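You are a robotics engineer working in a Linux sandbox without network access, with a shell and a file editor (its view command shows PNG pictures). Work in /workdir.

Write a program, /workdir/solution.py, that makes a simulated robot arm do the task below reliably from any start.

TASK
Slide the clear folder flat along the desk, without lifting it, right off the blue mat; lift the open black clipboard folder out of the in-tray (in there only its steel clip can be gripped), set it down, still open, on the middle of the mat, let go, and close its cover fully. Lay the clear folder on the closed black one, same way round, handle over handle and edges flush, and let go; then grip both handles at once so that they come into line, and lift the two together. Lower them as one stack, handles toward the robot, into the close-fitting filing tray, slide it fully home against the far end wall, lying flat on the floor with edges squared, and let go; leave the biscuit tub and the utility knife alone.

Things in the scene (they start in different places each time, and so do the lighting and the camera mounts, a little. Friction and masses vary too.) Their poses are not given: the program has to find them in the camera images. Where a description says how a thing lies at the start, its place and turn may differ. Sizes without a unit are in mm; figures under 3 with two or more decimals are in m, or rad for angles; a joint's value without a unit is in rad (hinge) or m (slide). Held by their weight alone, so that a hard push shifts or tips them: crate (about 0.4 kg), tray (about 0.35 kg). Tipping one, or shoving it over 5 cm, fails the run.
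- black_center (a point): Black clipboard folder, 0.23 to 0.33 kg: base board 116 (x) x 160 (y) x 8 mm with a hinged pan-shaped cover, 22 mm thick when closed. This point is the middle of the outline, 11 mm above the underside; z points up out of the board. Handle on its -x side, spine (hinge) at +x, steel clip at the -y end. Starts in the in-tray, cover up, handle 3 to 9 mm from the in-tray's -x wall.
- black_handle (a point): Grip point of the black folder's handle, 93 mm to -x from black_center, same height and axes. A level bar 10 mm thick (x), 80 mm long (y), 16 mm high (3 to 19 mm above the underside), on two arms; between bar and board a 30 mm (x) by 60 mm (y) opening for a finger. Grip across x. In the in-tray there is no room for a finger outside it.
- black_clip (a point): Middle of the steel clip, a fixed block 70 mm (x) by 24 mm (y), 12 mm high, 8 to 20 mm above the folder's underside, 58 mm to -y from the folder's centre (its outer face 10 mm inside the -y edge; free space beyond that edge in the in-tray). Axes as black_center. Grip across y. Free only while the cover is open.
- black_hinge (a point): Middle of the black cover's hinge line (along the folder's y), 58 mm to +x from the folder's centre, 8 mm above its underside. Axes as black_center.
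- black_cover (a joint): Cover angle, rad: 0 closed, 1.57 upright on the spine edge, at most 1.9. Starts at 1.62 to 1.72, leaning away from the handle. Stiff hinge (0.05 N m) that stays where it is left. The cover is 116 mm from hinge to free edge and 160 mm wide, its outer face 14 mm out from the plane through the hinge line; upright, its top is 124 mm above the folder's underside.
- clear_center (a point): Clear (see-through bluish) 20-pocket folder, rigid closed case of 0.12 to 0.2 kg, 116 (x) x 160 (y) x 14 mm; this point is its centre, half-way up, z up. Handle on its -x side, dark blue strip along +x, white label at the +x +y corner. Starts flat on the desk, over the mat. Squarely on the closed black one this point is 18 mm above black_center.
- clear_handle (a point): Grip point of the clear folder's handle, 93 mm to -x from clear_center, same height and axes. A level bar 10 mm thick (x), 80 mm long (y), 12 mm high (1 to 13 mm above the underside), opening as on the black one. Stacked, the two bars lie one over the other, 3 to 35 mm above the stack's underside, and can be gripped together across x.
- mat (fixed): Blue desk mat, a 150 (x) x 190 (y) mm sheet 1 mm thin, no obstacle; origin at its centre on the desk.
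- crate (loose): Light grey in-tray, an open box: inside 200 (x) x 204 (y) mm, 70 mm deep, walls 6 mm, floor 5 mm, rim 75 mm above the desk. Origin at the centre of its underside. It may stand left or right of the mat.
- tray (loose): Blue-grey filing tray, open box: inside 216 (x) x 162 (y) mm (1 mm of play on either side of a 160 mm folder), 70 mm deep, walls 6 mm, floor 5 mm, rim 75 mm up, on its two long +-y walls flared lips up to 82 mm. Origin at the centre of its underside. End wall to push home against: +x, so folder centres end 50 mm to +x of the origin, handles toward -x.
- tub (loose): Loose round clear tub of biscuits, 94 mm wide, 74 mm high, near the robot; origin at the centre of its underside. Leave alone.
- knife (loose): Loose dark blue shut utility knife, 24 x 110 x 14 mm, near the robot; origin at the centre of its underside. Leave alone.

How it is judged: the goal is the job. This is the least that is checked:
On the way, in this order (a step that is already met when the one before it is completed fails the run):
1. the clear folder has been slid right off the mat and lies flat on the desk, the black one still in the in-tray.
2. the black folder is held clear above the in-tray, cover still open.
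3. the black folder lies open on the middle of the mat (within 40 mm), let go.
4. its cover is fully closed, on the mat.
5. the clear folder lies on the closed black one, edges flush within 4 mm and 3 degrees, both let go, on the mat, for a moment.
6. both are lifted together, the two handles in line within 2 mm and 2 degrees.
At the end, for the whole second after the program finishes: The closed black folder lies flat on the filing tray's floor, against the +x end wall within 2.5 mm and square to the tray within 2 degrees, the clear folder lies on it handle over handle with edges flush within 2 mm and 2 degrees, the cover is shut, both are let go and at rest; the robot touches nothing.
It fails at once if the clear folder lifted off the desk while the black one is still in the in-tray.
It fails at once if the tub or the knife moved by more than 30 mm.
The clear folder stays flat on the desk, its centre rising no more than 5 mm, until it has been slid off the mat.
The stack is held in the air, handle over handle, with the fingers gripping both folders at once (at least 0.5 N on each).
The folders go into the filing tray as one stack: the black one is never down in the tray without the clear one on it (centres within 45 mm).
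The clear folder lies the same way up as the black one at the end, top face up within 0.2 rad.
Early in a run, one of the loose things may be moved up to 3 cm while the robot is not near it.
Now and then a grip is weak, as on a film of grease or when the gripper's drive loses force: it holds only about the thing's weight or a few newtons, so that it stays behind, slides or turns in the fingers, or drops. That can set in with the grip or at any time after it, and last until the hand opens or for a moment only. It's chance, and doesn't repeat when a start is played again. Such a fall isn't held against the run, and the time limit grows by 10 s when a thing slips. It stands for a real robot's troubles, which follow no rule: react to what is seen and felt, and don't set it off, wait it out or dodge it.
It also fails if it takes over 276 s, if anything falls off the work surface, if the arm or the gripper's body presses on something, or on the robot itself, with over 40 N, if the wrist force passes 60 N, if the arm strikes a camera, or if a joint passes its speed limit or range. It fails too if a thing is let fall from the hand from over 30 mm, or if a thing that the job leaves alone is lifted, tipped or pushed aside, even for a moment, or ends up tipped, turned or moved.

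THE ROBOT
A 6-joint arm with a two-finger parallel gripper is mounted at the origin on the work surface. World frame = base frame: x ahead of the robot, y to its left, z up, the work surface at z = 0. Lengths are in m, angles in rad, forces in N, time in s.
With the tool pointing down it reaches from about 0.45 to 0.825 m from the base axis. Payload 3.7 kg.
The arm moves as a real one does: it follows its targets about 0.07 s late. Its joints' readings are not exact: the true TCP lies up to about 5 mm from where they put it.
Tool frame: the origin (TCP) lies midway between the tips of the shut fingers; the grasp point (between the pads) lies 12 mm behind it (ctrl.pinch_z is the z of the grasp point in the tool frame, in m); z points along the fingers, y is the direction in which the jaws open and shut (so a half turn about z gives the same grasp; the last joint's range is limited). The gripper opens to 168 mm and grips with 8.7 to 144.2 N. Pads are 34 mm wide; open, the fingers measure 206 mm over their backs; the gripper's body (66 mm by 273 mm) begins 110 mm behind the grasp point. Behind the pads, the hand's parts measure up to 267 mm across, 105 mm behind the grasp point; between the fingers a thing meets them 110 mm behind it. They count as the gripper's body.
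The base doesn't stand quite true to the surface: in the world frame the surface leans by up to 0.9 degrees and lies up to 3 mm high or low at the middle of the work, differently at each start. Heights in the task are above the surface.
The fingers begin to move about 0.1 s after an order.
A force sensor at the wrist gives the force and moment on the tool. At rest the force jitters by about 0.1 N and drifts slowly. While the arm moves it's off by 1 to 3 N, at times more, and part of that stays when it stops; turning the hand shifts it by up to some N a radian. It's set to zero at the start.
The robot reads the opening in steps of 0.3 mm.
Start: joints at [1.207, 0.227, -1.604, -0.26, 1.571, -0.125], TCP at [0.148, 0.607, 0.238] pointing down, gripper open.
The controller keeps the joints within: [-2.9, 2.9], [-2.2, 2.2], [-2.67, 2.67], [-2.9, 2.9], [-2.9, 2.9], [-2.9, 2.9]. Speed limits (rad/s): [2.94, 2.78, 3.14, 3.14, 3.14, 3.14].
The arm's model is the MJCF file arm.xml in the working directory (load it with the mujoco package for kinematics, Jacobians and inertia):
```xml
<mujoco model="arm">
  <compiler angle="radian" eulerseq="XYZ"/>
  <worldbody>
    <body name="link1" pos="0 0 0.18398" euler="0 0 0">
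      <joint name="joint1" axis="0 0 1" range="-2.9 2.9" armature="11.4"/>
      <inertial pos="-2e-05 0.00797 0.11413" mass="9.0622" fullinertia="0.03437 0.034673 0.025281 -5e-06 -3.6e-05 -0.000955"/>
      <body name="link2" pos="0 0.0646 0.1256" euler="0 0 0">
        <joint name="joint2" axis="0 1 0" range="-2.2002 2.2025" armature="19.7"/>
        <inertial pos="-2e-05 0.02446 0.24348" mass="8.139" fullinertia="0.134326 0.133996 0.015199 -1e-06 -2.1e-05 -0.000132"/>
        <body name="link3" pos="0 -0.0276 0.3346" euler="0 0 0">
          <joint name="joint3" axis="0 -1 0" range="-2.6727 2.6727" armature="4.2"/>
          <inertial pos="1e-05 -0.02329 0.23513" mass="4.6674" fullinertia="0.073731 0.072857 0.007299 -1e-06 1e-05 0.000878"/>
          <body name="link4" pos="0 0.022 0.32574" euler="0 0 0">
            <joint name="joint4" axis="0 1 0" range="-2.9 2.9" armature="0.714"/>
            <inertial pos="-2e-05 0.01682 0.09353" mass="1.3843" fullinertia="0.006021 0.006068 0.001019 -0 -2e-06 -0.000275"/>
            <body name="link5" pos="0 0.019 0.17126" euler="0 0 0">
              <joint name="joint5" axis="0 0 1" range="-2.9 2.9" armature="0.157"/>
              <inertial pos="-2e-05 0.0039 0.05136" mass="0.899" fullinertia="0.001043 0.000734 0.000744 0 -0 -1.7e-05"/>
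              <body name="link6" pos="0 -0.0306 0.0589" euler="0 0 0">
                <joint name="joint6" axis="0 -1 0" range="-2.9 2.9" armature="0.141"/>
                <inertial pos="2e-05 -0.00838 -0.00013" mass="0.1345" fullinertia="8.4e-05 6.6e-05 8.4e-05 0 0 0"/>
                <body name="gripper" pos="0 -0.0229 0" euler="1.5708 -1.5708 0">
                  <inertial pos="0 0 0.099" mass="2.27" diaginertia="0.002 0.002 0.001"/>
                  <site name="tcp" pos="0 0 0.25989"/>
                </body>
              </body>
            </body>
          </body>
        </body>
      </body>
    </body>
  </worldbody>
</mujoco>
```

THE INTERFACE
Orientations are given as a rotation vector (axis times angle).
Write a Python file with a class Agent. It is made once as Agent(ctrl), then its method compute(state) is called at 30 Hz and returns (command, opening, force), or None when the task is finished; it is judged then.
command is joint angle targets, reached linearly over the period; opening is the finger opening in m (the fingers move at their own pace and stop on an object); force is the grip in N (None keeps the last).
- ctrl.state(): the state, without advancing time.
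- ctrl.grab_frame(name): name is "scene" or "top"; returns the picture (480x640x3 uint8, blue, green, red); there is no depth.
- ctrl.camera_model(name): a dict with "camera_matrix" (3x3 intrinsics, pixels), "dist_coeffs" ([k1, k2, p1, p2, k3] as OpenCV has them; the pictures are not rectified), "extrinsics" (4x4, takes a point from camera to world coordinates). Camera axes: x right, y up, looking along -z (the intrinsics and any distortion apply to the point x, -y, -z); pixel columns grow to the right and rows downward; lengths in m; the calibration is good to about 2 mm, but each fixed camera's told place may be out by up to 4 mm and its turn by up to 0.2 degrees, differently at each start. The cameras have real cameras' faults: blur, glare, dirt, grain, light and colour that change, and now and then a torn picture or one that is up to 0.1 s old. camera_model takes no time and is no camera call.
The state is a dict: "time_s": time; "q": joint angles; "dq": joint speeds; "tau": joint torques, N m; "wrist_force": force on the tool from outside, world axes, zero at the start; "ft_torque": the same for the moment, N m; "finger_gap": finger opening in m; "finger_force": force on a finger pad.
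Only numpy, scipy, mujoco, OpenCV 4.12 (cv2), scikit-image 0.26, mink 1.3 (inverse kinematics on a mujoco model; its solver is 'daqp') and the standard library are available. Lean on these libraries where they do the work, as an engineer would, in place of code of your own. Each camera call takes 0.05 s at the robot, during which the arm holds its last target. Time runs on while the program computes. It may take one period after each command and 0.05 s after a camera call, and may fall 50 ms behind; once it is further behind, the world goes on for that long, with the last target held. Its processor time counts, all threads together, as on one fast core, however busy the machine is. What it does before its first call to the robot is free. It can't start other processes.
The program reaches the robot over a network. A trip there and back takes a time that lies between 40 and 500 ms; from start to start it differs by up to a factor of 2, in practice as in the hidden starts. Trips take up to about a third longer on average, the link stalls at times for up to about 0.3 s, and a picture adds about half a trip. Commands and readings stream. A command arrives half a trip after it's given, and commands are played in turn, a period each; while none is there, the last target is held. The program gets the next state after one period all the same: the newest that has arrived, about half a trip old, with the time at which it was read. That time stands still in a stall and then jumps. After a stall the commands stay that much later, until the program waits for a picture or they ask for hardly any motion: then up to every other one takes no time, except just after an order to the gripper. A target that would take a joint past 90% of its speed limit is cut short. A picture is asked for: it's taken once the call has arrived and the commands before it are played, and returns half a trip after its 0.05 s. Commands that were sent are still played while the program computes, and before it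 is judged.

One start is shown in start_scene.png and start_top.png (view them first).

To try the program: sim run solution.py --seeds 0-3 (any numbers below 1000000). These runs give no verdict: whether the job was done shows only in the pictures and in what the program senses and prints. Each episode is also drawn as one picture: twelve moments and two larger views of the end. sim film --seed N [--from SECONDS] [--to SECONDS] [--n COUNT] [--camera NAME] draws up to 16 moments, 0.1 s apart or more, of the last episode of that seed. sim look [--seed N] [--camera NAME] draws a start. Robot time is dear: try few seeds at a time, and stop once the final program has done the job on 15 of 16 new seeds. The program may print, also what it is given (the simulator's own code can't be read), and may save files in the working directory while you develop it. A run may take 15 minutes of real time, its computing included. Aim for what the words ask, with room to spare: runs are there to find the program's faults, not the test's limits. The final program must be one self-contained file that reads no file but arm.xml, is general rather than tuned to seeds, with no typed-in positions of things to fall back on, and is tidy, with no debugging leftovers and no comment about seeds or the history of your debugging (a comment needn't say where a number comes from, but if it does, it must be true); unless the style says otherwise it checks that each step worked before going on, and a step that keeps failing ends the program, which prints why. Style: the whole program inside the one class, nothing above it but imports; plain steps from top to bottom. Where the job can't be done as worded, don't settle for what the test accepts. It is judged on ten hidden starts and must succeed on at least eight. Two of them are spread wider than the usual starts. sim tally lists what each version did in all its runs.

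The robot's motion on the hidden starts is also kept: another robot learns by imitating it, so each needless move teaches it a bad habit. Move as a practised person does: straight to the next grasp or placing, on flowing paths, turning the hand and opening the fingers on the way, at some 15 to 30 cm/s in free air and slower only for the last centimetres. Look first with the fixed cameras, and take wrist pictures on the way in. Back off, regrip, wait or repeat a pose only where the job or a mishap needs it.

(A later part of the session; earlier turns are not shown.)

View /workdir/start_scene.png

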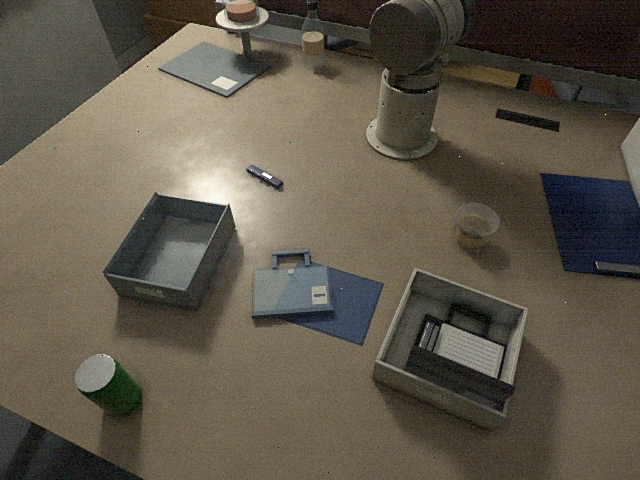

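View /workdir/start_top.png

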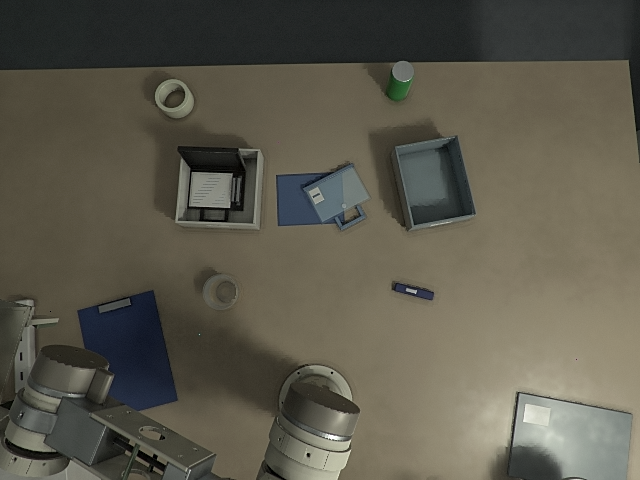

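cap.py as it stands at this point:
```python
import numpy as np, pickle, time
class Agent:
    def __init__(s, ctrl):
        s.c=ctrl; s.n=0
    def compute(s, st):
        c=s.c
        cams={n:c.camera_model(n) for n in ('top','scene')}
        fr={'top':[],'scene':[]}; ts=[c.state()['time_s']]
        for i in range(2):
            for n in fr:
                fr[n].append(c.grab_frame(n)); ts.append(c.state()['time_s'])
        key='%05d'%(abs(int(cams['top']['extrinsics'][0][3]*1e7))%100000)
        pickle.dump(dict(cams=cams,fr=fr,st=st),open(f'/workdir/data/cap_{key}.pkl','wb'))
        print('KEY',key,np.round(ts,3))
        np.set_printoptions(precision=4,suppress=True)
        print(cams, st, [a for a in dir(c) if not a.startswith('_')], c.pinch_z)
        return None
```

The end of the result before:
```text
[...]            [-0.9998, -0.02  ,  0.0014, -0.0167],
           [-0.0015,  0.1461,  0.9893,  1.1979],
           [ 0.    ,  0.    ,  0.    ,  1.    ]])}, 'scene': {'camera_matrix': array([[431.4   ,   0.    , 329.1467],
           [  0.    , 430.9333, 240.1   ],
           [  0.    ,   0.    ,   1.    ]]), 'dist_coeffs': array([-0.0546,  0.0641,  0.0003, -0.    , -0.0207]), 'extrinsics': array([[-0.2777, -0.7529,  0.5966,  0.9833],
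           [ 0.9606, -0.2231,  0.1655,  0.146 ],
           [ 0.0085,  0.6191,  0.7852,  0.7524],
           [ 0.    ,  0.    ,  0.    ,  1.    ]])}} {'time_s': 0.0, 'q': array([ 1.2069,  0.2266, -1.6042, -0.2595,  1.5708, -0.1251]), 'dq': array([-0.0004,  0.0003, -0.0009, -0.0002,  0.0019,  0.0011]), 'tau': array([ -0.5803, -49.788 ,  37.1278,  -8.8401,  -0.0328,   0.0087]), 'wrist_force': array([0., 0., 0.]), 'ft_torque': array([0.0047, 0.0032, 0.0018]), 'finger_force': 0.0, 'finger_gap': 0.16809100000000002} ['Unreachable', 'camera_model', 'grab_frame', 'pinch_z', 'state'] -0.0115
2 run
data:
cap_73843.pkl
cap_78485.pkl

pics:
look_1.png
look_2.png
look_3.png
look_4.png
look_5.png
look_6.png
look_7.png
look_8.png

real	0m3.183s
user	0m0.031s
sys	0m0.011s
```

```bash
cd /workdir; sed -i '/print(cams/d' cap.py; sim run cap.py --seeds 2-23 > cap.log; grep -E "^seed|KEY" cap.log | paste - - | awk '{print $2,$7,$0}' | cut -c1-120
python - <<'E'
import re,os
t=open('cap.log').read()
for s,k in re.findall(r'seed (\d+):.*?KEY (\d+)',t,re.S)+[('0','78485'),('1','73843')]:
    os.rename(f'data/cap_{k}.pkl',f'data/s{s}.pkl')
import pickle,cv2,numpy as np
d=pickle.load(open('data/s0.pkl','rb'))
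a=cv2.resize(d['fr']['top'][0][135:255,145:485],None,fx=4.5,fy=4.5,interpolation=cv2.INTER_CUBIC)
b=cv2.resize(d['fr']['scene'][0][175:420,105:545],None,fx=1530/440,fy=1530/440,interpolation=cv2.INTER_CUBIC)
cv2.imwrite('z.png',np.vstack([a,b]))
E
```

View /workdir/z.png

```text
2: 90251 seed 2: ran (2.14 s)	    KEY 90251 [0.    0.158 0.358 0.583 0.783]
3: 76174 seed 3: ran (2.37 s)	    KEY 76174 [0.    0.192 0.458 0.725 0.992]
4: 37609 seed 4: ran (2.23 s)	    KEY 37609 [0.    0.175 0.392 0.633 0.858]
5: 17561 seed 5: ran (2.36 s)	    KEY 17561 [0.    0.192 0.442 0.725 0.983]
6: 22029 seed 6: ran (2.13 s)	    KEY 22029 [0.    0.15  0.358 0.55  0.775]
7: 15229 seed 7: ran (2.33 s)	    KEY 15229 [0.    0.183 0.45  0.708 0.958]
8: 96844 seed 8: ran (2.33 s)	    KEY 96844 [0.    0.2   0.467 0.708 0.958]
9: 26763 seed 9: ran (2.25 s)	    KEY 26763 [0.    0.175 0.408 0.658 0.883]
10: 04426 seed 10: ran (2.25 s)	    KEY 04426 [0.    0.175 0.4   0.65  0.875]
11: 25117 seed 11: ran (2.33 s)	    KEY 25117 [0.    0.2   0.442 0.683 0.958]
12: 03982 seed 12: ran (2.31 s)	    KEY 03982 [0.    0.192 0.45  0.692 0.942]
13: 62668 seed 13: ran (2.31 s)	    KEY 62668 [0.    0.192 0.458 0.708 0.942]
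14: 46716 seed 14: ran (2.27 s)	    KEY 46716 [0.    0.175 0.417 0.667 0.908]
15: 45796 seed 15: ran (2.16 s)	    KEY 45796 [0.    0.167 0.375 0.6   0.8  ]
16: 66019 seed 16: ran (2.13 s)	    KEY 66019 [0.    0.167 0.375 0.583 0.783]
17: 66970 seed 17: ran (2.39 s)	    KEY 66970 [0.    0.2   0.467 0.742 1.008]
18: 66003 seed 18: ran (2.24 s)	    KEY 66003 [0.    0.183 0.417 0.65  0.883]
19: 38838 seed 19: ran (2.25 s)	    KEY 38838 [0.    0.183 0.417 0.658 0.892]
20: 31047 seed 20: ran (2.15 s)	    KEY 31047 [0.    0.175 0.383 0.575 0.792]
21: 92027 seed 21: ran (2.48 s)	    KEY 92027 [0.    0.217 0.508 0.8   1.092]
22: 44360 seed 22: ran (2.05 s)	    KEY 44360 [0.    0.142 0.325 0.517 0.708]
23: 81493 seed 23: ran (2.16 s)	    KEY 81493 [0.    0.167 0.383 0.583 0.808]
```

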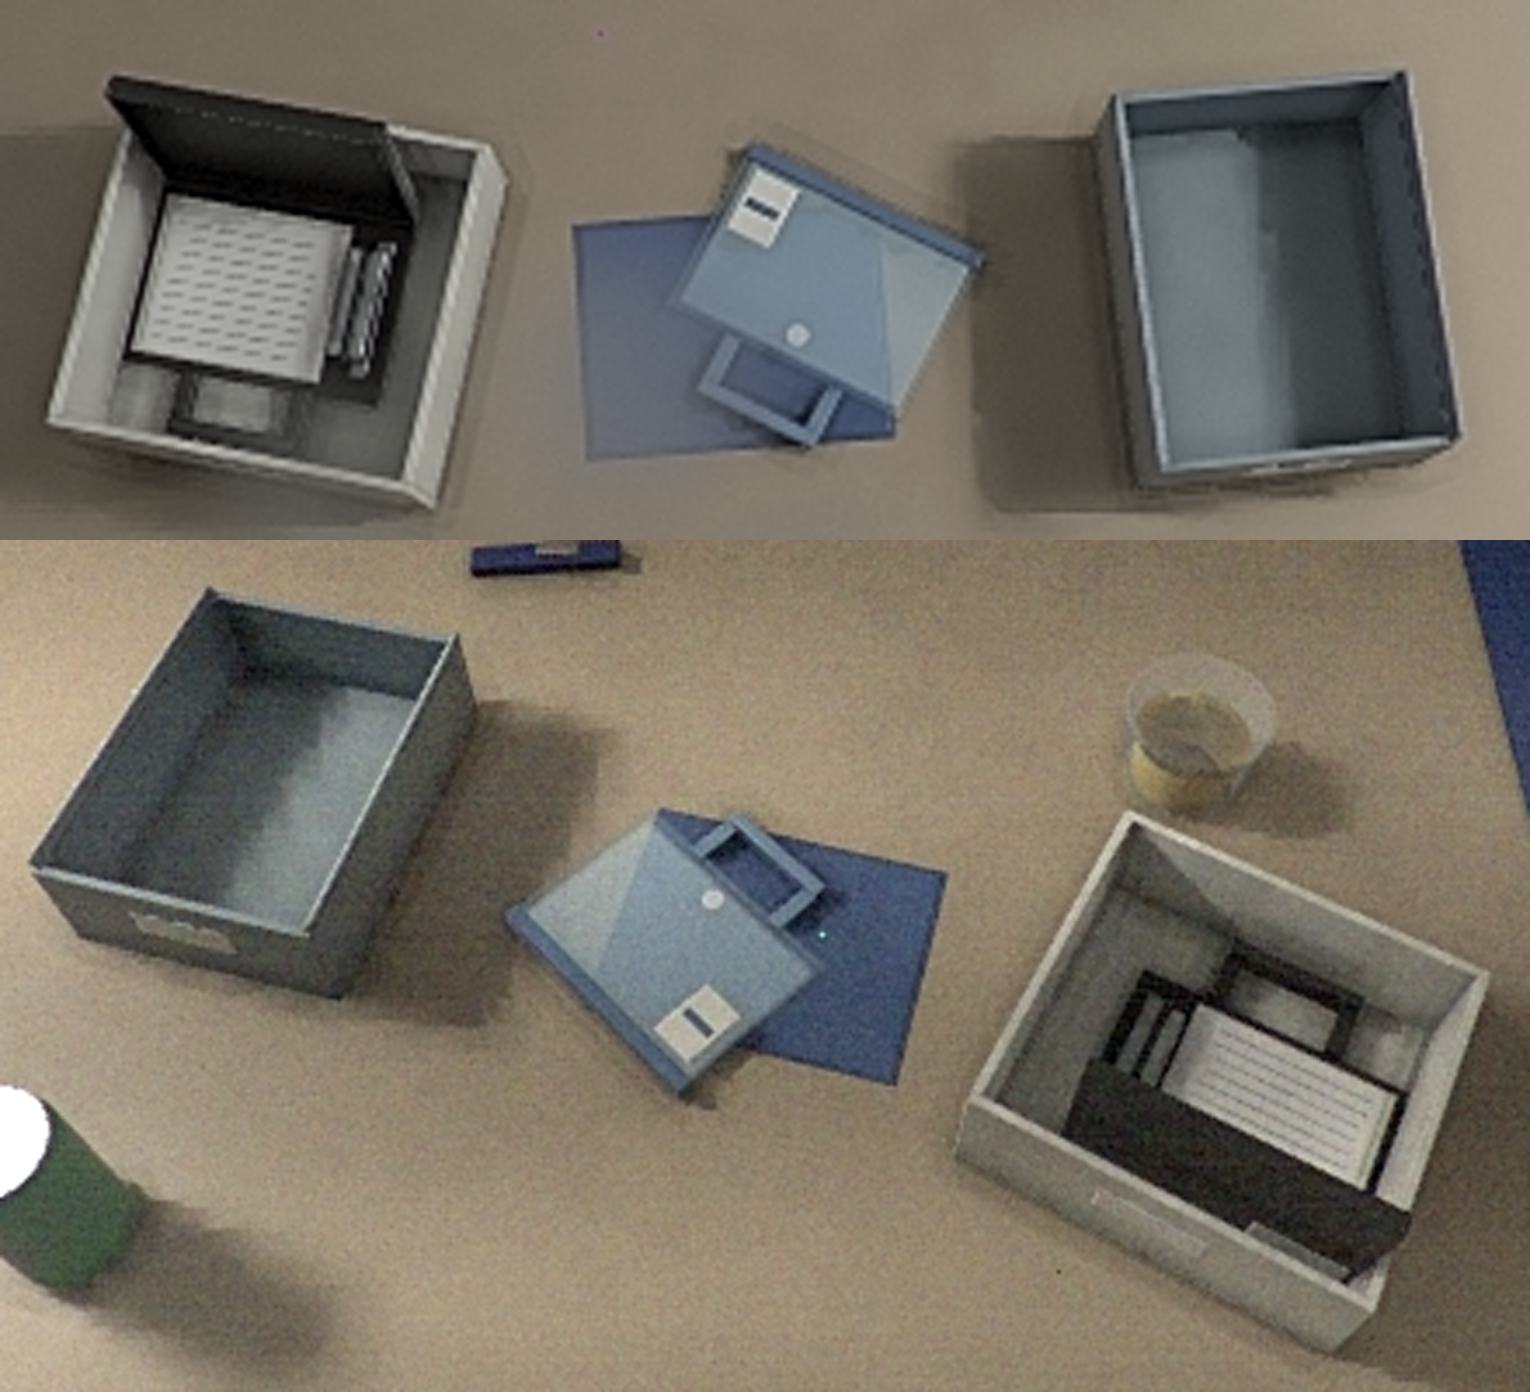

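```bash
cd /workdir; cat > kin.py <<'E'
import mujoco, numpy as np
from scipy.spatial.transform import Rotation as Rot
m=mujoco.MjModel.from_xml_path('/workdir/arm.xml'); d=mujoco.MjData(m)
def fk(q):
    d.qpos[:]=q; mujoco.mj_kinematics(m,d); mujoco.mj_comPos(m,d)
    return d.site_xpos[0].copy(), d.site_xmat[0].reshape(3,3).copy()
def down(yaw):
    return Rot.from_euler('z',yaw).as_matrix()@np.diag([1,-1,-1.])
def ik(p,R,q):
    q=q.copy(); J=np.zeros((6,6))
    for i in range(100):
        a,b=fk(q); e=np.r_[p-a,Rot.from_matrix(R@b.T).as_rotvec()]
        if np.abs(e).max()<1e-6: break
        mujoco.mj_jacSite(m,d,J[:3],J[3:],0)
        s=np.linalg.solve(J.T@J+1e-6*np.eye(6),J.T@e); q+=s*min(1,0.3/np.abs(s).max())
    return q
q0=np.array([1.207, 0.227, -1.604, -0.26, 1.571, -0.125])
if __name__=='__main__':
    np.set_printoptions(precision=3,suppress=True)
    print(fk(q0))
    for x in (.3,.35,.4,.45,.6,.75,.8,.84):
        for z in (0.0,.15):
            print(x,z,ik(np.array([x,0,z]),down(np.pi/2),q0))
    for y in (-np.pi/2,0,np.pi/2,np.pi): print(y,ik(np.array([.6,0,.1]),down(y),q0))
E
python kin.py
cat > util.py <<'E'
import cv2,numpy as np,pickle
def proj(cam,P):
    E=cam['extrinsics'];K=cam['camera_matrix'];k=cam['dist_coeffs']
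    c=(P-E[:3,3])@E[:3,:3]; x=c[...,0]/-c[...,2]; y=c[...,1]/c[...,2]
    r=x*x+y*y; f=1+r*(k[0]+r*(k[1]+r*k[4]))
    return np.stack([K[0,0]*(x*f+2*k[2]*x*y+k[3]*(r+2*x*x))+K[0,2],K[1,1]*(y*f+k[2]*(r+2*y*y)+2*k[3]*x*y)+K[1,2]],-1)
def bird(im,cam,z,xs,ys):
    X,Y=np.meshgrid(xs,ys,indexing='ij'); uv=proj(cam,np.stack([X,Y,0*X+z],-1)).astype(np.float32)
    return cv2.remap(im,uv[...,0],uv[...,1],cv2.INTER_CUBIC)
def load(s): return pickle.load(open(f'/workdir/data/s{s}.pkl','rb'))
E
python - <<'E'
from util import *
out=[]
for s in (0,7):
  d=load(s)
  for n in ('top','scene'):
    b=bird(d['fr'][n][0],d['cams'][n],0,np.arange(1.0,.25,-.0015),np.arange(.55,-.55,-.0015))
    for x in np.arange(.3,1,.1):
        r=int((1-x)/.0015); cv2.line(b,(0,r),(15,r),(0,0,255)); cv2.putText(b,'%.1f'%x,(15,r),0,.4,(0,0,255))
    for y in np.arange(-.5,.51,.1):
        r=int((.55-y)/.0015); cv2.line(b,(r,0),(r,15),(0,0,255)); cv2.putText(b,'%.1f'%y,(r,25),0,.4,(0,0,255))
    out.append(b)
cv2.imwrite('z.png',np.vstack([np.hstack(out[:2]),np.hstack(out[2:])]))
E
```

View /workdir/z.png

```text
(array([0.148, 0.607, 0.238]), array([[ 0.237,  0.972, -0.   ],
       [ 0.972, -0.237, -0.   ],
       [-0.   , -0.   , -1.   ]]))
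0.3 0.0 [-0.263  0.174 -2.963 -1.566  1.571 -1.834]
0.3 0.15 [-0.263 -0.897 -2.637 -0.169  1.571 -1.834]
0.35 0.0 [-0.225  0.213 -2.805 -1.447  1.571 -1.796]
0.35 0.15 [-0.225 -0.61  -2.559 -0.379  1.571 -1.796]
0.4 0.0 [-0.196  0.277 -2.646 -1.352  1.571 -1.767]
0.4 0.15 [-0.196 -0.377 -2.452 -0.504  1.571 -1.767]
0.45 0.0 [-0.174  0.35  -2.485 -1.264  1.571 -1.745]
0.45 0.15 [-0.174 -0.185 -2.324 -0.567  1.571 -1.745]
0.6 0.0 [-0.13   0.595 -1.971 -0.996  1.571 -1.701]
0.6 0.15 [-0.13   0.262 -1.856 -0.547  1.571 -1.701]
0.75 0.0 [-0.104  0.9   -1.349 -0.678  1.571 -1.675]
0.75 0.15 [-0.104  0.672 -1.236 -0.338  1.571 -1.675]
0.8 0.0 [-0.098  1.031 -1.082 -0.542  1.571 -1.668]
0.8 0.15 [-0.098  0.835 -0.955 -0.219  1.571 -1.668]
0.84 0.0 [-0.093  1.163 -0.815 -0.407  1.571 -1.664]
0.84 0.15 [-0.093  1.    -0.653 -0.083  1.571 -1.664]
-1.5707963267948966 [-0.13   0.353 -1.918 -0.701  1.571  1.44 ]
0 [-0.13   0.353 -1.918 -0.701  1.571 -0.13 ]
1.5707963267948966 [-0.13   0.353 -1.918 -0.701  1.571 -1.701]
3.141592653589793 [-0.13   0.353 -1.918 -0.701  1.571 -3.272]
```

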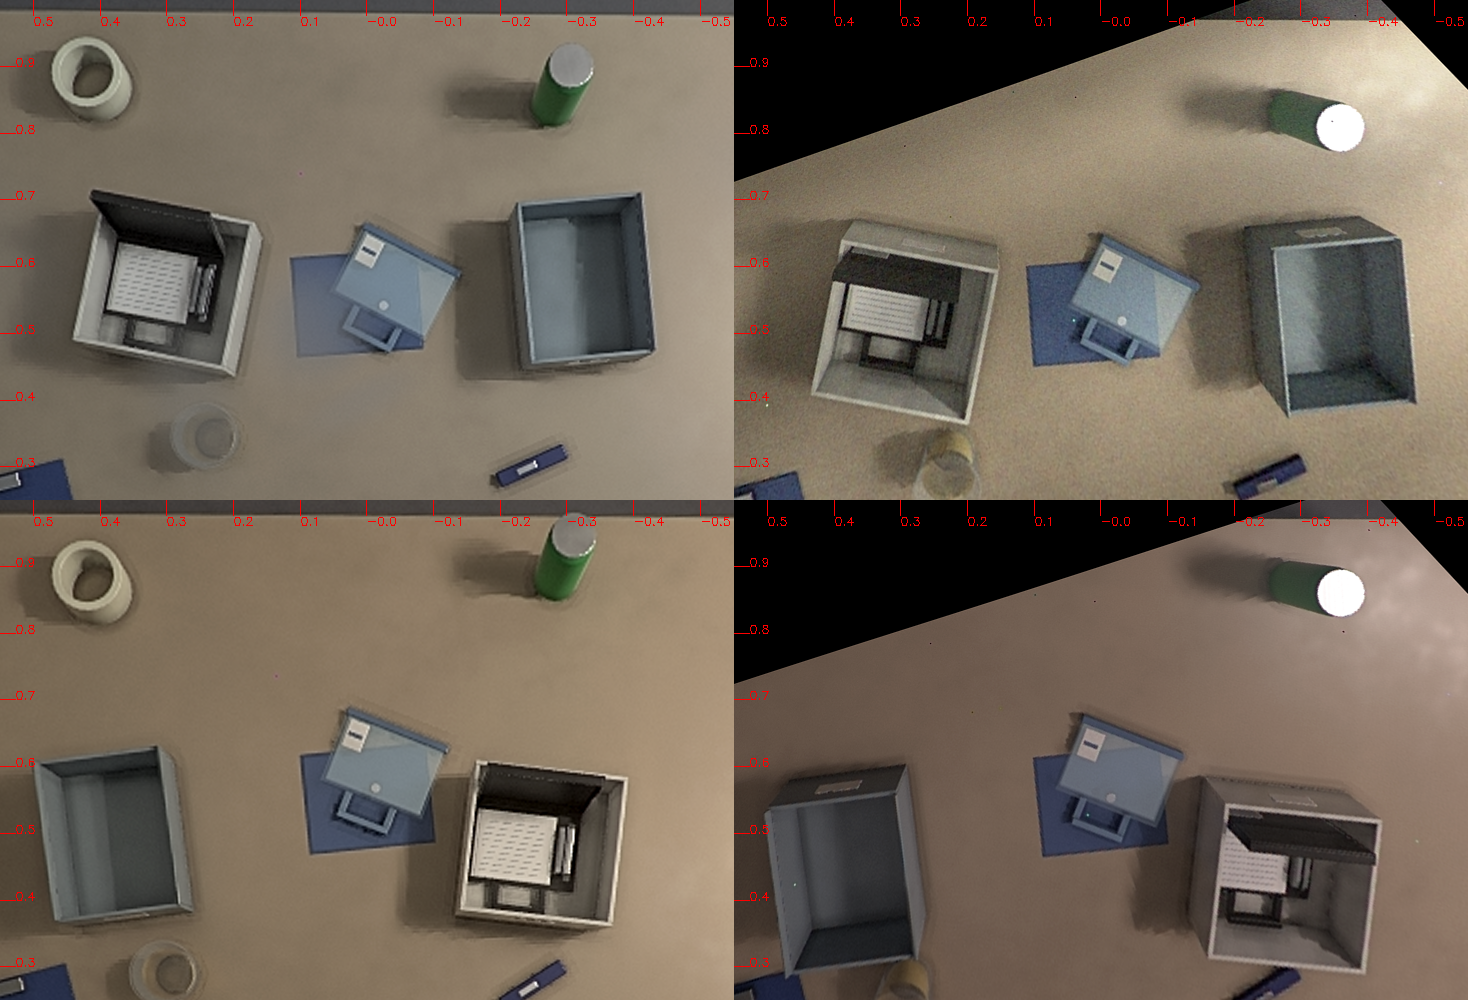

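```bash
cd /workdir; cat > probe.py <<'E'
import numpy as np, pickle, mujoco
from scipy.spatial.transform import Rotation as Rot
E
sed -n '3,16p' kin.py >> probe.py; cat >> probe.py <<'E'
class Agent:
    def __init__(s, ctrl):
        s.c=ctrl; s.g=s.run(); s.log=[]; s.pics=[]; s.gap=.168
    def compute(s, st):
        s.st=st
        o=next(s.g,None)
        if o is not None: s.log.append(dict(st,cmd=o[0].copy(),op=o[1]))
        return o
    def go(s,p,yaw,T):
        p0,y0=s.p.copy(),s.yaw; p=np.array(p)
        n=int(T*30)
        for i in range(1,n+1):
            u=i/n; u=u**3*(10-15*u+6*u*u)
            s.p=p0+(p-p0)*u; s.yaw=y0+(yaw-y0)*u
            s.q=ik(s.p,down(s.yaw),s.q); yield s.q,s.gap,40
    def wait(s,T):
        for i in range(int(T*30)): yield s.q,s.gap,40
    def pic(s):
        yield from s.wait(.3)
        s.pics.append(dict(fr={n:s.c.grab_frame(n) for n in ('top','scene')},st=s.c.state()))
    def run(s):
        s.q=s.st['q'].copy(); s.p,R=fk(s.q); s.yaw=np.arctan2(R[1,0],R[0,0])
        yield from s.go([.47,0,.1],np.pi/2,3.2)
        yield from s.pic()
        s.gap=.025
        yield from s.go([.47,0,.04],np.pi/2,1.5)
        yield from s.pic()
        yield from s.go([.75,0,.04],0,2)
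        yield from s.pic()
        s.gap=0
        yield from s.go([.75,0,.012],np.pi/2,1.5)
        yield from s.pic()
        f0=s.st['wrist_force'][2]
        while s.st['wrist_force'][2]-f0<3 and s.p[2]>-.015:
            s.p[2]-=.006/30; s.q=ik(s.p,down(s.yaw),s.q); yield s.q,s.gap,40
        yield from s.wait(.6)
        yield from s.pic()
        yield from s.go([.75,0,.04],np.pi/2,.7)
        pickle.dump(dict(log=s.log,pics=s.pics,cams={n:s.c.camera_model(n) for n in ('top','scene')}),open('/workdir/data/probe.pkl','wb'))
E
sim run probe.py --seeds 0 --film; ls pics
python - <<'E'
from util import *
from kin import *
D=pickle.load(open('data/probe.pkl','rb'))
np.set_printoptions(precision=4,suppress=True,linewidth=200)
L=D['log']
for i,l in enumerate(L):
    if i%6==0 or (len(L)-70<i<len(L)-35): print(i,'%.3f'%l['time_s'],fk(l['cmd'])[0],(fk(l['q'])[0]-fk(l['cmd'])[0]),l['wrist_force'].round(2),l['ft_torque'].round(3),l['op'],round(l['finger_gap'],4),round(l['finger_force'],1))
cv2.imwrite('z.png',np.vstack([np.hstack([p['fr']['top'],p['fr']['scene']]) for p in D['pics'][:4]]))
E
```

View /workdir/z.png

```text
seed 0: ran (16.42 s)
  peaks (forces smoothed over 0.04 s; joint_speed as a share of its limit): {'wrist_N': 34.32, 'joint_speed': 0.61}
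seed 0 drawn, picture: /workdir/pics/film_25_0.png
1 run
film_25_0.png
look_1.png
look_2.png
look_3.png
look_4.png
look_5.png
look_6.png
look_7.png
look_8.png
0 0.000 [0.1477 0.6068 0.2376] [-0.  0.  0.] [0. 0. 0.] [-0. -0.  0.] 0.168 0.1681 0.0
6 0.158 [0.1488 0.6047 0.2371] [-0.0012  0.002  -0.    ] [-0.12  0.25  0.1 ] [0.017 0.    0.003] 0.168 0.1681 0.0
12 0.358 [0.1541 0.5946 0.2348] [-0.0058  0.0099  0.0015] [-0.63  0.9   0.41] [ 0.066  0.037 -0.001] 0.168 0.1681 0.0
18 0.558 [0.1658 0.5726 0.2298] [-0.0127  0.0233  0.0048] [-0.9   1.47 -0.28] [ 0.1    0.061 -0.005] 0.168 0.1681 0.0
24 0.758 [0.1847 0.5372 0.2218] [-0.0203  0.0376  0.0081] [-1.83  0.13  0.95] [0.092 0.057 0.001] 0.168 0.1681 0.0
30 0.958 [0.2104 0.4887 0.2108] [-0.0279  0.0517  0.0114] [-1.45  0.22 -0.03] [0.092 0.054 0.002] 0.168 0.1681 0.0
36 1.158 [0.242  0.4293 0.1973] [-0.0343  0.0637  0.0144] [-0.2   1.06  0.08] [0.074 0.058 0.005] 0.168 0.1681 0.0
42 1.358 [0.2776 0.3622 0.1821] [-0.0389  0.0722  0.0166] [-0.62  2.46 -0.9 ] [ 0.057  0.053 -0.002] 0.168 0.1681 0.0
48 1.558 [0.3151 0.2916 0.1661] [-0.0409  0.0764  0.018 ] [-1.38  1.05  0.41] [0.029 0.048 0.005] 0.168 0.1681 0.0
54 1.758 [0.3523 0.2216 0.1502] [-0.0402  0.0758  0.0184] [-0.85  0.76 -0.84] [ 0.008  0.041 -0.002] 0.168 0.1681 0.0
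60 1.958 [0.3868 0.1567 0.1355] [-0.037   0.0703  0.0176] [ 0.5  -1.24 -0.63] [-0.028  0.047  0.005] 0.168 0.1681 0.0
66 2.158 [0.4165 0.1006 0.1228] [-0.0315  0.0604  0.0161] [-1.2  -0.18 -0.55] [-0.047  0.02  -0.003] 0.168 0.1681 0.0
72 2.358 [0.4401 0.0563 0.1128] [-0.0264  0.0472  0.0114] [-1.11 -0.23 -0.8 ] [-0.062  0.039  0.   ] 0.168 0.1681 0.0
78 2.558 [0.4565 0.0254 0.1058] [-0.0191  0.0328  0.0075] [-0.58 -0.63  0.25] [-0.064  0.003 -0.   ] 0.168 0.1681 0.0
84 2.758 [0.4659 0.0076 0.1017] [-0.0118  0.0186  0.0039] [ 0.19  0.27 -1.  ] [-0.064 -0.005 -0.003] 0.168 0.1681 0.0
90 2.950 [0.4696 0.0008 0.1002] [-0.0051  0.0078  0.0017] [-0.19 -0.48  0.14] [-0.059  0.003  0.001] 0.168 0.1681 0.0
96 3.150 [0.47 0.   0.1 ] [-0.0008  0.0014  0.0003] [-0.6  -0.32 -0.45] [-0.022  0.025  0.004] 0.168 0.1681 0.0
102 3.358 [0.47 0.   0.1 ] [0.     0.0004 0.0003] [-1.03  0.08 -0.03] [ 0.02   0.052 -0.001] 0.168 0.1681 0.0
108 3.942 [0.47   0.     0.0996] [0.     0.     0.0004] [-1.06  0.21 -0.2 ] [0.027 0.051 0.   ] 0.025 0.1681 0.0
114 4.142 [0.47   0.     0.0954] [ 0.0004 -0.0001  0.0046] [-1.12 -0.16 -0.15] [0.03 0.06 0.  ] 0.025 0.1559 0.0
120 4.342 [0.47   0.     0.0854] [ 0.0011 -0.0002  0.0108] [-1.12 -0.06  0.04] [0.025 0.044 0.004] 0.025 0.1254 0.0
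126 4.533 [0.47   0.     0.0712] [ 0.0003 -0.      0.0142] [-0.68  0.57 -0.12] [0.023 0.043 0.002] 0.025 0.0956 0.0
132 4.742 [0.47   0.     0.0568] [-0.0002  0.      0.0133] [-0.78 -0.31  0.19] [0.022 0.039 0.004] 0.025 0.0629 0.0
138 4.942 [0.47   0.     0.0459] [-0.0005  0.0001  0.0093] [-0.47  0.21  0.12] [ 0.027  0.051 -0.002] 0.025 0.0319 0.0
144 5.142 [0.47   0.     0.0407] [-0.0006  0.0001  0.0039] [-1.6  -0.18 -1.21] [0.024 0.051 0.004] 0.025 0.0251 0.0
150 5.342 [0.47 0.   0.04] [-0.0002  0.      0.0003] [-0.96  0.11 -0.25] [0.026 0.053 0.   ] 0.025 0.0251 0.0
156 5.542 [0.47 0.   0.04] [ 0.0001 -0.      0.0002] [-0.86  0.02 -0.15] [ 0.028  0.046 -0.002] 0.025 0.0251 0.0
162 6.125 [0.4707 0.     0.04  ] [-0.0006 -0.      0.0002] [-0.91  0.11 -0.02] [0.023 0.047 0.003] 0.025 0.0251 0.0
168 6.325 [0.4799 0.     0.04  ] [-0.0096 -0.     -0.0001] [-2.    0.03  0.26] [0.05  0.142 0.003] 0.025 0.0251 0.0
174 6.525 [ 0.5041 -0.      0.04  ] [-0.0235 -0.0007  0.0004] [-2.2  -0.68 -0.11] [0.019 0.147 0.005] 0.025 0.0251 0.0
180 6.725 [ 0.5432 -0.      0.04  ] [-0.0385 -0.0007  0.0002] [-0.54 -0.21  0.63] [0.011 0.117 0.008] 0.025 0.0251 0.0
186 6.925 [ 0.5926 -0.      0.04  ] [-0.0494 -0.0007  0.0003] [-1.17  0.13  1.25] [0.017 0.067 0.001] 0.025 0.0251 0.0
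192 7.125 [ 0.6446 -0.      0.04  ] [-0.0522 -0.0007 -0.0002] [ 0.7  -0.14  1.17] [-0.008 -0.013 -0.005] 0.025 0.0251 0.0
198 7.325 [ 0.6912 -0.      0.04  ] [-0.0469 -0.0007 -0.0006] [ 3.58 -0.92 -0.02] [-0.036 -0.108 -0.017] 0.025 0.0251 0.0
204 7.525 [ 0.7257 -0.      0.04  ] [-0.0348 -0.0007 -0.0012] [ 3.62 -1.67 -0.19] [-0.063 -0.176 -0.034] 0.025 0.0251 0.0
210 7.725 [0.7446 0.     0.04  ] [-0.0193 -0.0007 -0.0018] [ 3.28 -2.37 -0.59] [-0.087 -0.205 -0.045] 0.025 0.0251 0.0
216 7.925 [0.7499 0.     0.04  ] [-0.0057 -0.0008 -0.0021] [ 3.69 -2.54  0.58] [-0.108 -0.202 -0.046] 0.025 0.0251 0.0
222 8.125 [ 0.75 -0.    0.04] [-0.0005 -0.0005 -0.0011] [ 3.23 -3.4   0.78] [-0.102 -0.143 -0.036] 0.025 0.0251 0.0
228 8.325 [0.75 0.   0.04] [-0.0003 -0.0001 -0.0003] [ 3.  -3.8  0.2] [-0.1   -0.092 -0.039] 0 0.0251 0.0
234 8.892 [0.75   0.     0.0392] [ 0.     -0.      0.0009] [ 2.91 -3.53  0.09] [-0.11  -0.081 -0.04 ] 0 0.0251 0.0
240 9.100 [0.75   0.     0.0358] [ 0.0001 -0.      0.0042] [ 2.59 -3.41  0.05] [-0.103 -0.079 -0.048] 0 0.0023 0.0
246 9.300 [0.75 0.   0.03] [ 0.001  -0.0001  0.0077] [ 2.69 -2.9  -0.29] [-0.072 -0.075 -0.034] 0 0.0005 0.0
252 9.450 [0.75   0.     0.0231] [ 0.0012 -0.0001  0.0105] [ 2.69 -1.65  0.9 ] [-0.04  -0.063 -0.02 ] 0 0.0005 0.0
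258 9.700 [0.75  0.    0.017] [ 0.0011 -0.0001  0.0092] [ 1.81 -0.36  0.26] [-0.004 -0.04  -0.007] 0 0.0005 0.0
264 9.900 [0.75   0.     0.0132] [ 0.001  -0.0001  0.0065] [-0.44  0.46 -0.63] [0.009 0.012 0.013] 0 0.0005 0.0
270 10.092 [0.75  0.    0.012] [ 0.0009 -0.0001  0.0033] [-0.19  0.13 -0.11] [0.03  0.043 0.017] 0 0.0005 0.0
276 10.300 [0.75  0.    0.012] [ 0.0009 -0.0001  0.0016] [-0.76 -0.13  0.23] [0.019 0.048 0.005] 0 0.0005 0.0
282 10.500 [0.75   0.     0.0118] [ 0.0004 -0.      0.001 ] [-0.86  0.17  0.17] [ 0.028  0.055 -0.001] 0 0.0005 0.0
288 11.083 [0.75   0.     0.0106] [ 0.0001 -0.      0.0013] [-0.9  -0.03  0.11] [0.028 0.047 0.004] 0 0.0005 0.0
294 11.283 [0.75   0.     0.0094] [-0.      0.      0.0011] [-1.13  0.03 -0.1 ] [0.022 0.058 0.004] 0 0.0005 0.0
300 11.483 [0.75   0.     0.0082] [-0.      0.      0.0011] [-0.99  0.16 -0.25] [0.024 0.048 0.005] 0 0.0005 0.0
306 11.683 [0.75  0.    0.007] [-0.      0.      0.0011] [-0.91  0.02  0.25] [0.019 0.053 0.   ] 0 0.0005 0.0
312 11.883 [0.75   0.     0.0058] [-0.     -0.      0.0011] [-0.98 -0.04 -0.12] [0.028 0.047 0.003] 0 0.0005 0.0
318 12.083 [0.75   0.     0.0046] [-0.     -0.      0.0011] [-0.82  0.08 -0.02] [ 0.027  0.054 -0.   ] 0 0.0005 0.0
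324 12.283 [0.75   0.     0.0034] [0.     0.     0.0011] [-0.94  0.19 -0.1 ] [ 0.023  0.053 -0.002] 0 0.0005 0.0
326 12.342 [0.75  0.    0.003] [-0.      0.      0.0012] [-0.9   0.24 -0.01] [ 0.031  0.052 -0.001] 0 0.0005 0.0
327 12.375 [0.75   0.     0.0028] [-0.      0.      0.0012] [-1.06  0.28 -0.15] [0.029 0.056 0.003] 0 0.0005 0.0
328 12.417 [0.75   0.     0.0026] [0.     0.     0.0012] [-1.2   0.34 -0.06] [0.018 0.058 0.002] 0 0.0005 0.0
329 12.450 [0.75   0.     0.0024] [ 0.     -0.      0.0012] [-1.17  0.17  0.21] [0.026 0.051 0.003] 0 0.0005 0.0
330 12.483 [0.75   0.     0.0022] [0.     0.     0.0012] [-0.98  0.29  0.17] [0.022 0.056 0.001] 0 0.0005 0.0
331 12.517 [0.75  0.    0.002] [0.     0.     0.0012] [-0.86  0.34 -0.07] [0.033 0.053 0.001] 0 0.0005 0.0
332 12.550 [0.75   0.     0.0018] [0.     0.     0.0012] [-0.88  0.27  0.18] [ 0.026  0.052 -0.   ] 0 0.0005 0.0
333 12.583 [0.75   0.     0.0016] [0.     0.     0.0012] [-0.82  0.26 -0.  ] [0.026 0.048 0.002] 0 0.0005 0.0
334 12.617 [0.75   0.     0.0014] [0.     0.     0.0012] [-0.87  0.23  0.17] [ 0.032  0.051 -0.001] 0 0.0005 0.0
335 12.650 [0.75   0.     0.0012] [ 0.     -0.      0.0012] [-0.86  0.22  0.15] [0.026 0.048 0.004] 0 0.0005 0.0
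336 12.683 [0.75  0.    0.001] [-0.      0.      0.0012] [-0.94  0.08 -0.05] [0.023 0.053 0.003] 0 0.0005 0.0
337 12.708 [0.75   0.     0.0008] [-0.      0.      0.0012] [-0.92  0.06  0.09] [ 0.03   0.049 -0.002] 0 0.0005 0.0
338 12.750 [0.75   0.     0.0006] [-0.      0.      0.0012] [-1.09  0.08  0.2 ] [0.027 0.046 0.006] 0 0.0005 0.0
339 12.783 [0.75   0.     0.0004] [ 0.     -0.      0.0012] [-1.01  0.24  0.12] [0.028 0.047 0.   ] 0 0.0005 0.0
340 12.817 [0.75   0.     0.0002] [0.     0.     0.0012] [-0.91  0.14 -0.1 ] [0.027 0.045 0.001] 0 0.0005 0.0
341 12.850 [0.75 0.   0.  ] [-0.      0.      0.0012] [-0.97  0.16  0.06] [0.03  0.05  0.002] 0 0.0005 0.0
342 12.883 [ 0.75    0.     -0.0002] [-0.      0.      0.0012] [-0.92  0.2   0.13] [0.025 0.044 0.005] 0 0.0005 0.0
343 12.917 [ 0.75    0.     -0.0004] [ 0.     -0.      0.0012] [-0.92  0.03 -0.04] [0.022 0.053 0.004] 0 0.0005 0.0
344 12.950 [ 0.75    0.     -0.0006] [0.     0.     0.0012] [-0.94 -0.01  0.11] [0.019 0.045 0.001] 0 0.0005 0.0
345 12.983 [ 0.75    0.     -0.0008] [-0.     -0.      0.0012] [-0.88 -0.02  0.18] [0.022 0.049 0.008] 0 0.0005 0.0
346 13.008 [ 0.75   0.    -0.001] [0.     0.     0.0012] [-1.55 -0.09  2.47] [0.068 0.29  0.006] 0 0.0005 1.6
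347 13.050 [ 0.75   0.    -0.001] [0.0001 0.     0.0012] [-12.38   0.54  15.01] [0.363 3.495 0.115] 0 0.0005 7.6
348 13.083 [ 0.75   0.    -0.001] [0.0001 0.     0.0011] [-15.86   0.81  18.27] [0.44  4.542 0.132] 0 0.0005 9.0
349 13.108 [ 0.75   0.    -0.001] [0.0001 0.     0.0012] [-16.89   0.53  18.16] [0.341 4.818 0.147] 0 0.0005 9.1
350 13.150 [ 0.75   0.    -0.001] [0.0001 0.     0.0011] [-20.11   0.51  20.96] [0.386 5.78  0.165] 0 0.0005 10.4
351 13.183 [ 0.75   0.    -0.001] [ 0.0002 -0.      0.0011] [-22.44   0.62  23.73] [0.404 6.394 0.174] 0 0.0005 11.9
352 13.217 [ 0.75   0.    -0.001] [0.0002 0.     0.0011] [-22.15   0.54  24.81] [0.444 6.355 0.168] 0 0.0005 12.4
353 13.250 [ 0.75   0.    -0.001] [ 0.0002 -0.      0.0011] [-23.96   0.71  25.88] [0.487 6.877 0.172] 0 0.0005 12.9
354 13.283 [ 0.75   0.    -0.001] [0.0002 0.     0.0011] [-23.84   0.57  25.75] [0.46  6.847 0.174] 0 0.0005 12.8
355 13.317 [ 0.75   0.    -0.001] [ 0.0003 -0.      0.0011] [-23.65   0.51  25.67] [0.458 6.812 0.173] 0 0.0005 12.8
356 13.350 [ 0.75   0.    -0.001] [ 0.0002 -0.      0.0011] [-23.65   0.61  25.7 ] [0.453 6.797 0.181] 0 0.0005 12.8
357 13.375 [ 0.75   0.    -0.001] [0.0002 0.     0.0011] [-23.59   0.63  25.58] [0.451 6.802 0.177] 0 0.0005 12.8
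358 13.417 [ 0.75   0.    -0.001] [0.0002 0.     0.0011] [-23.69   0.63  25.62] [0.459 6.796 0.176] 0 0.0005 12.8
359 13.450 [ 0.75   0.    -0.001] [ 0.0002 -0.      0.0011] [-23.74   0.65  25.67] [0.461 6.805 0.173] 0 0.0005 12.8
360 13.483 [ 0.75   0.    -0.001] [ 0.0002 -0.      0.0011] [-23.73   0.71  25.6 ] [0.459 6.797 0.172] 0 0.0005 12.8
366 13.683 [ 0.75   0.    -0.001] [ 0.0002 -0.      0.0011] [-23.65   0.71  25.68] [0.454 6.805 0.175] 0 0.0005 12.8
372 13.883 [ 0.75   0.    -0.001] [0.0002 0.     0.0011] [-23.65   0.59  25.53] [0.459 6.807 0.176] 0 0.0005 12.8
378 14.458 [0.75   0.     0.0027] [ 0.0002  0.     -0.0026] [-23.67   0.56  25.66] [0.458 6.814 0.176] 0 0.0005 12.8
384 14.658 [0.75   0.     0.0213] [-0.0007  0.0001 -0.02  ] [-1.2   0.01 -1.72] [0.027 0.036 0.002] 0 0.0005 0.0
390 14.858 [0.75   0.     0.0379] [-0.0011  0.0001 -0.0171] [-1.88 -0.19 -0.73] [ 0.026  0.094 -0.001] 0 0.0005 0.0
```

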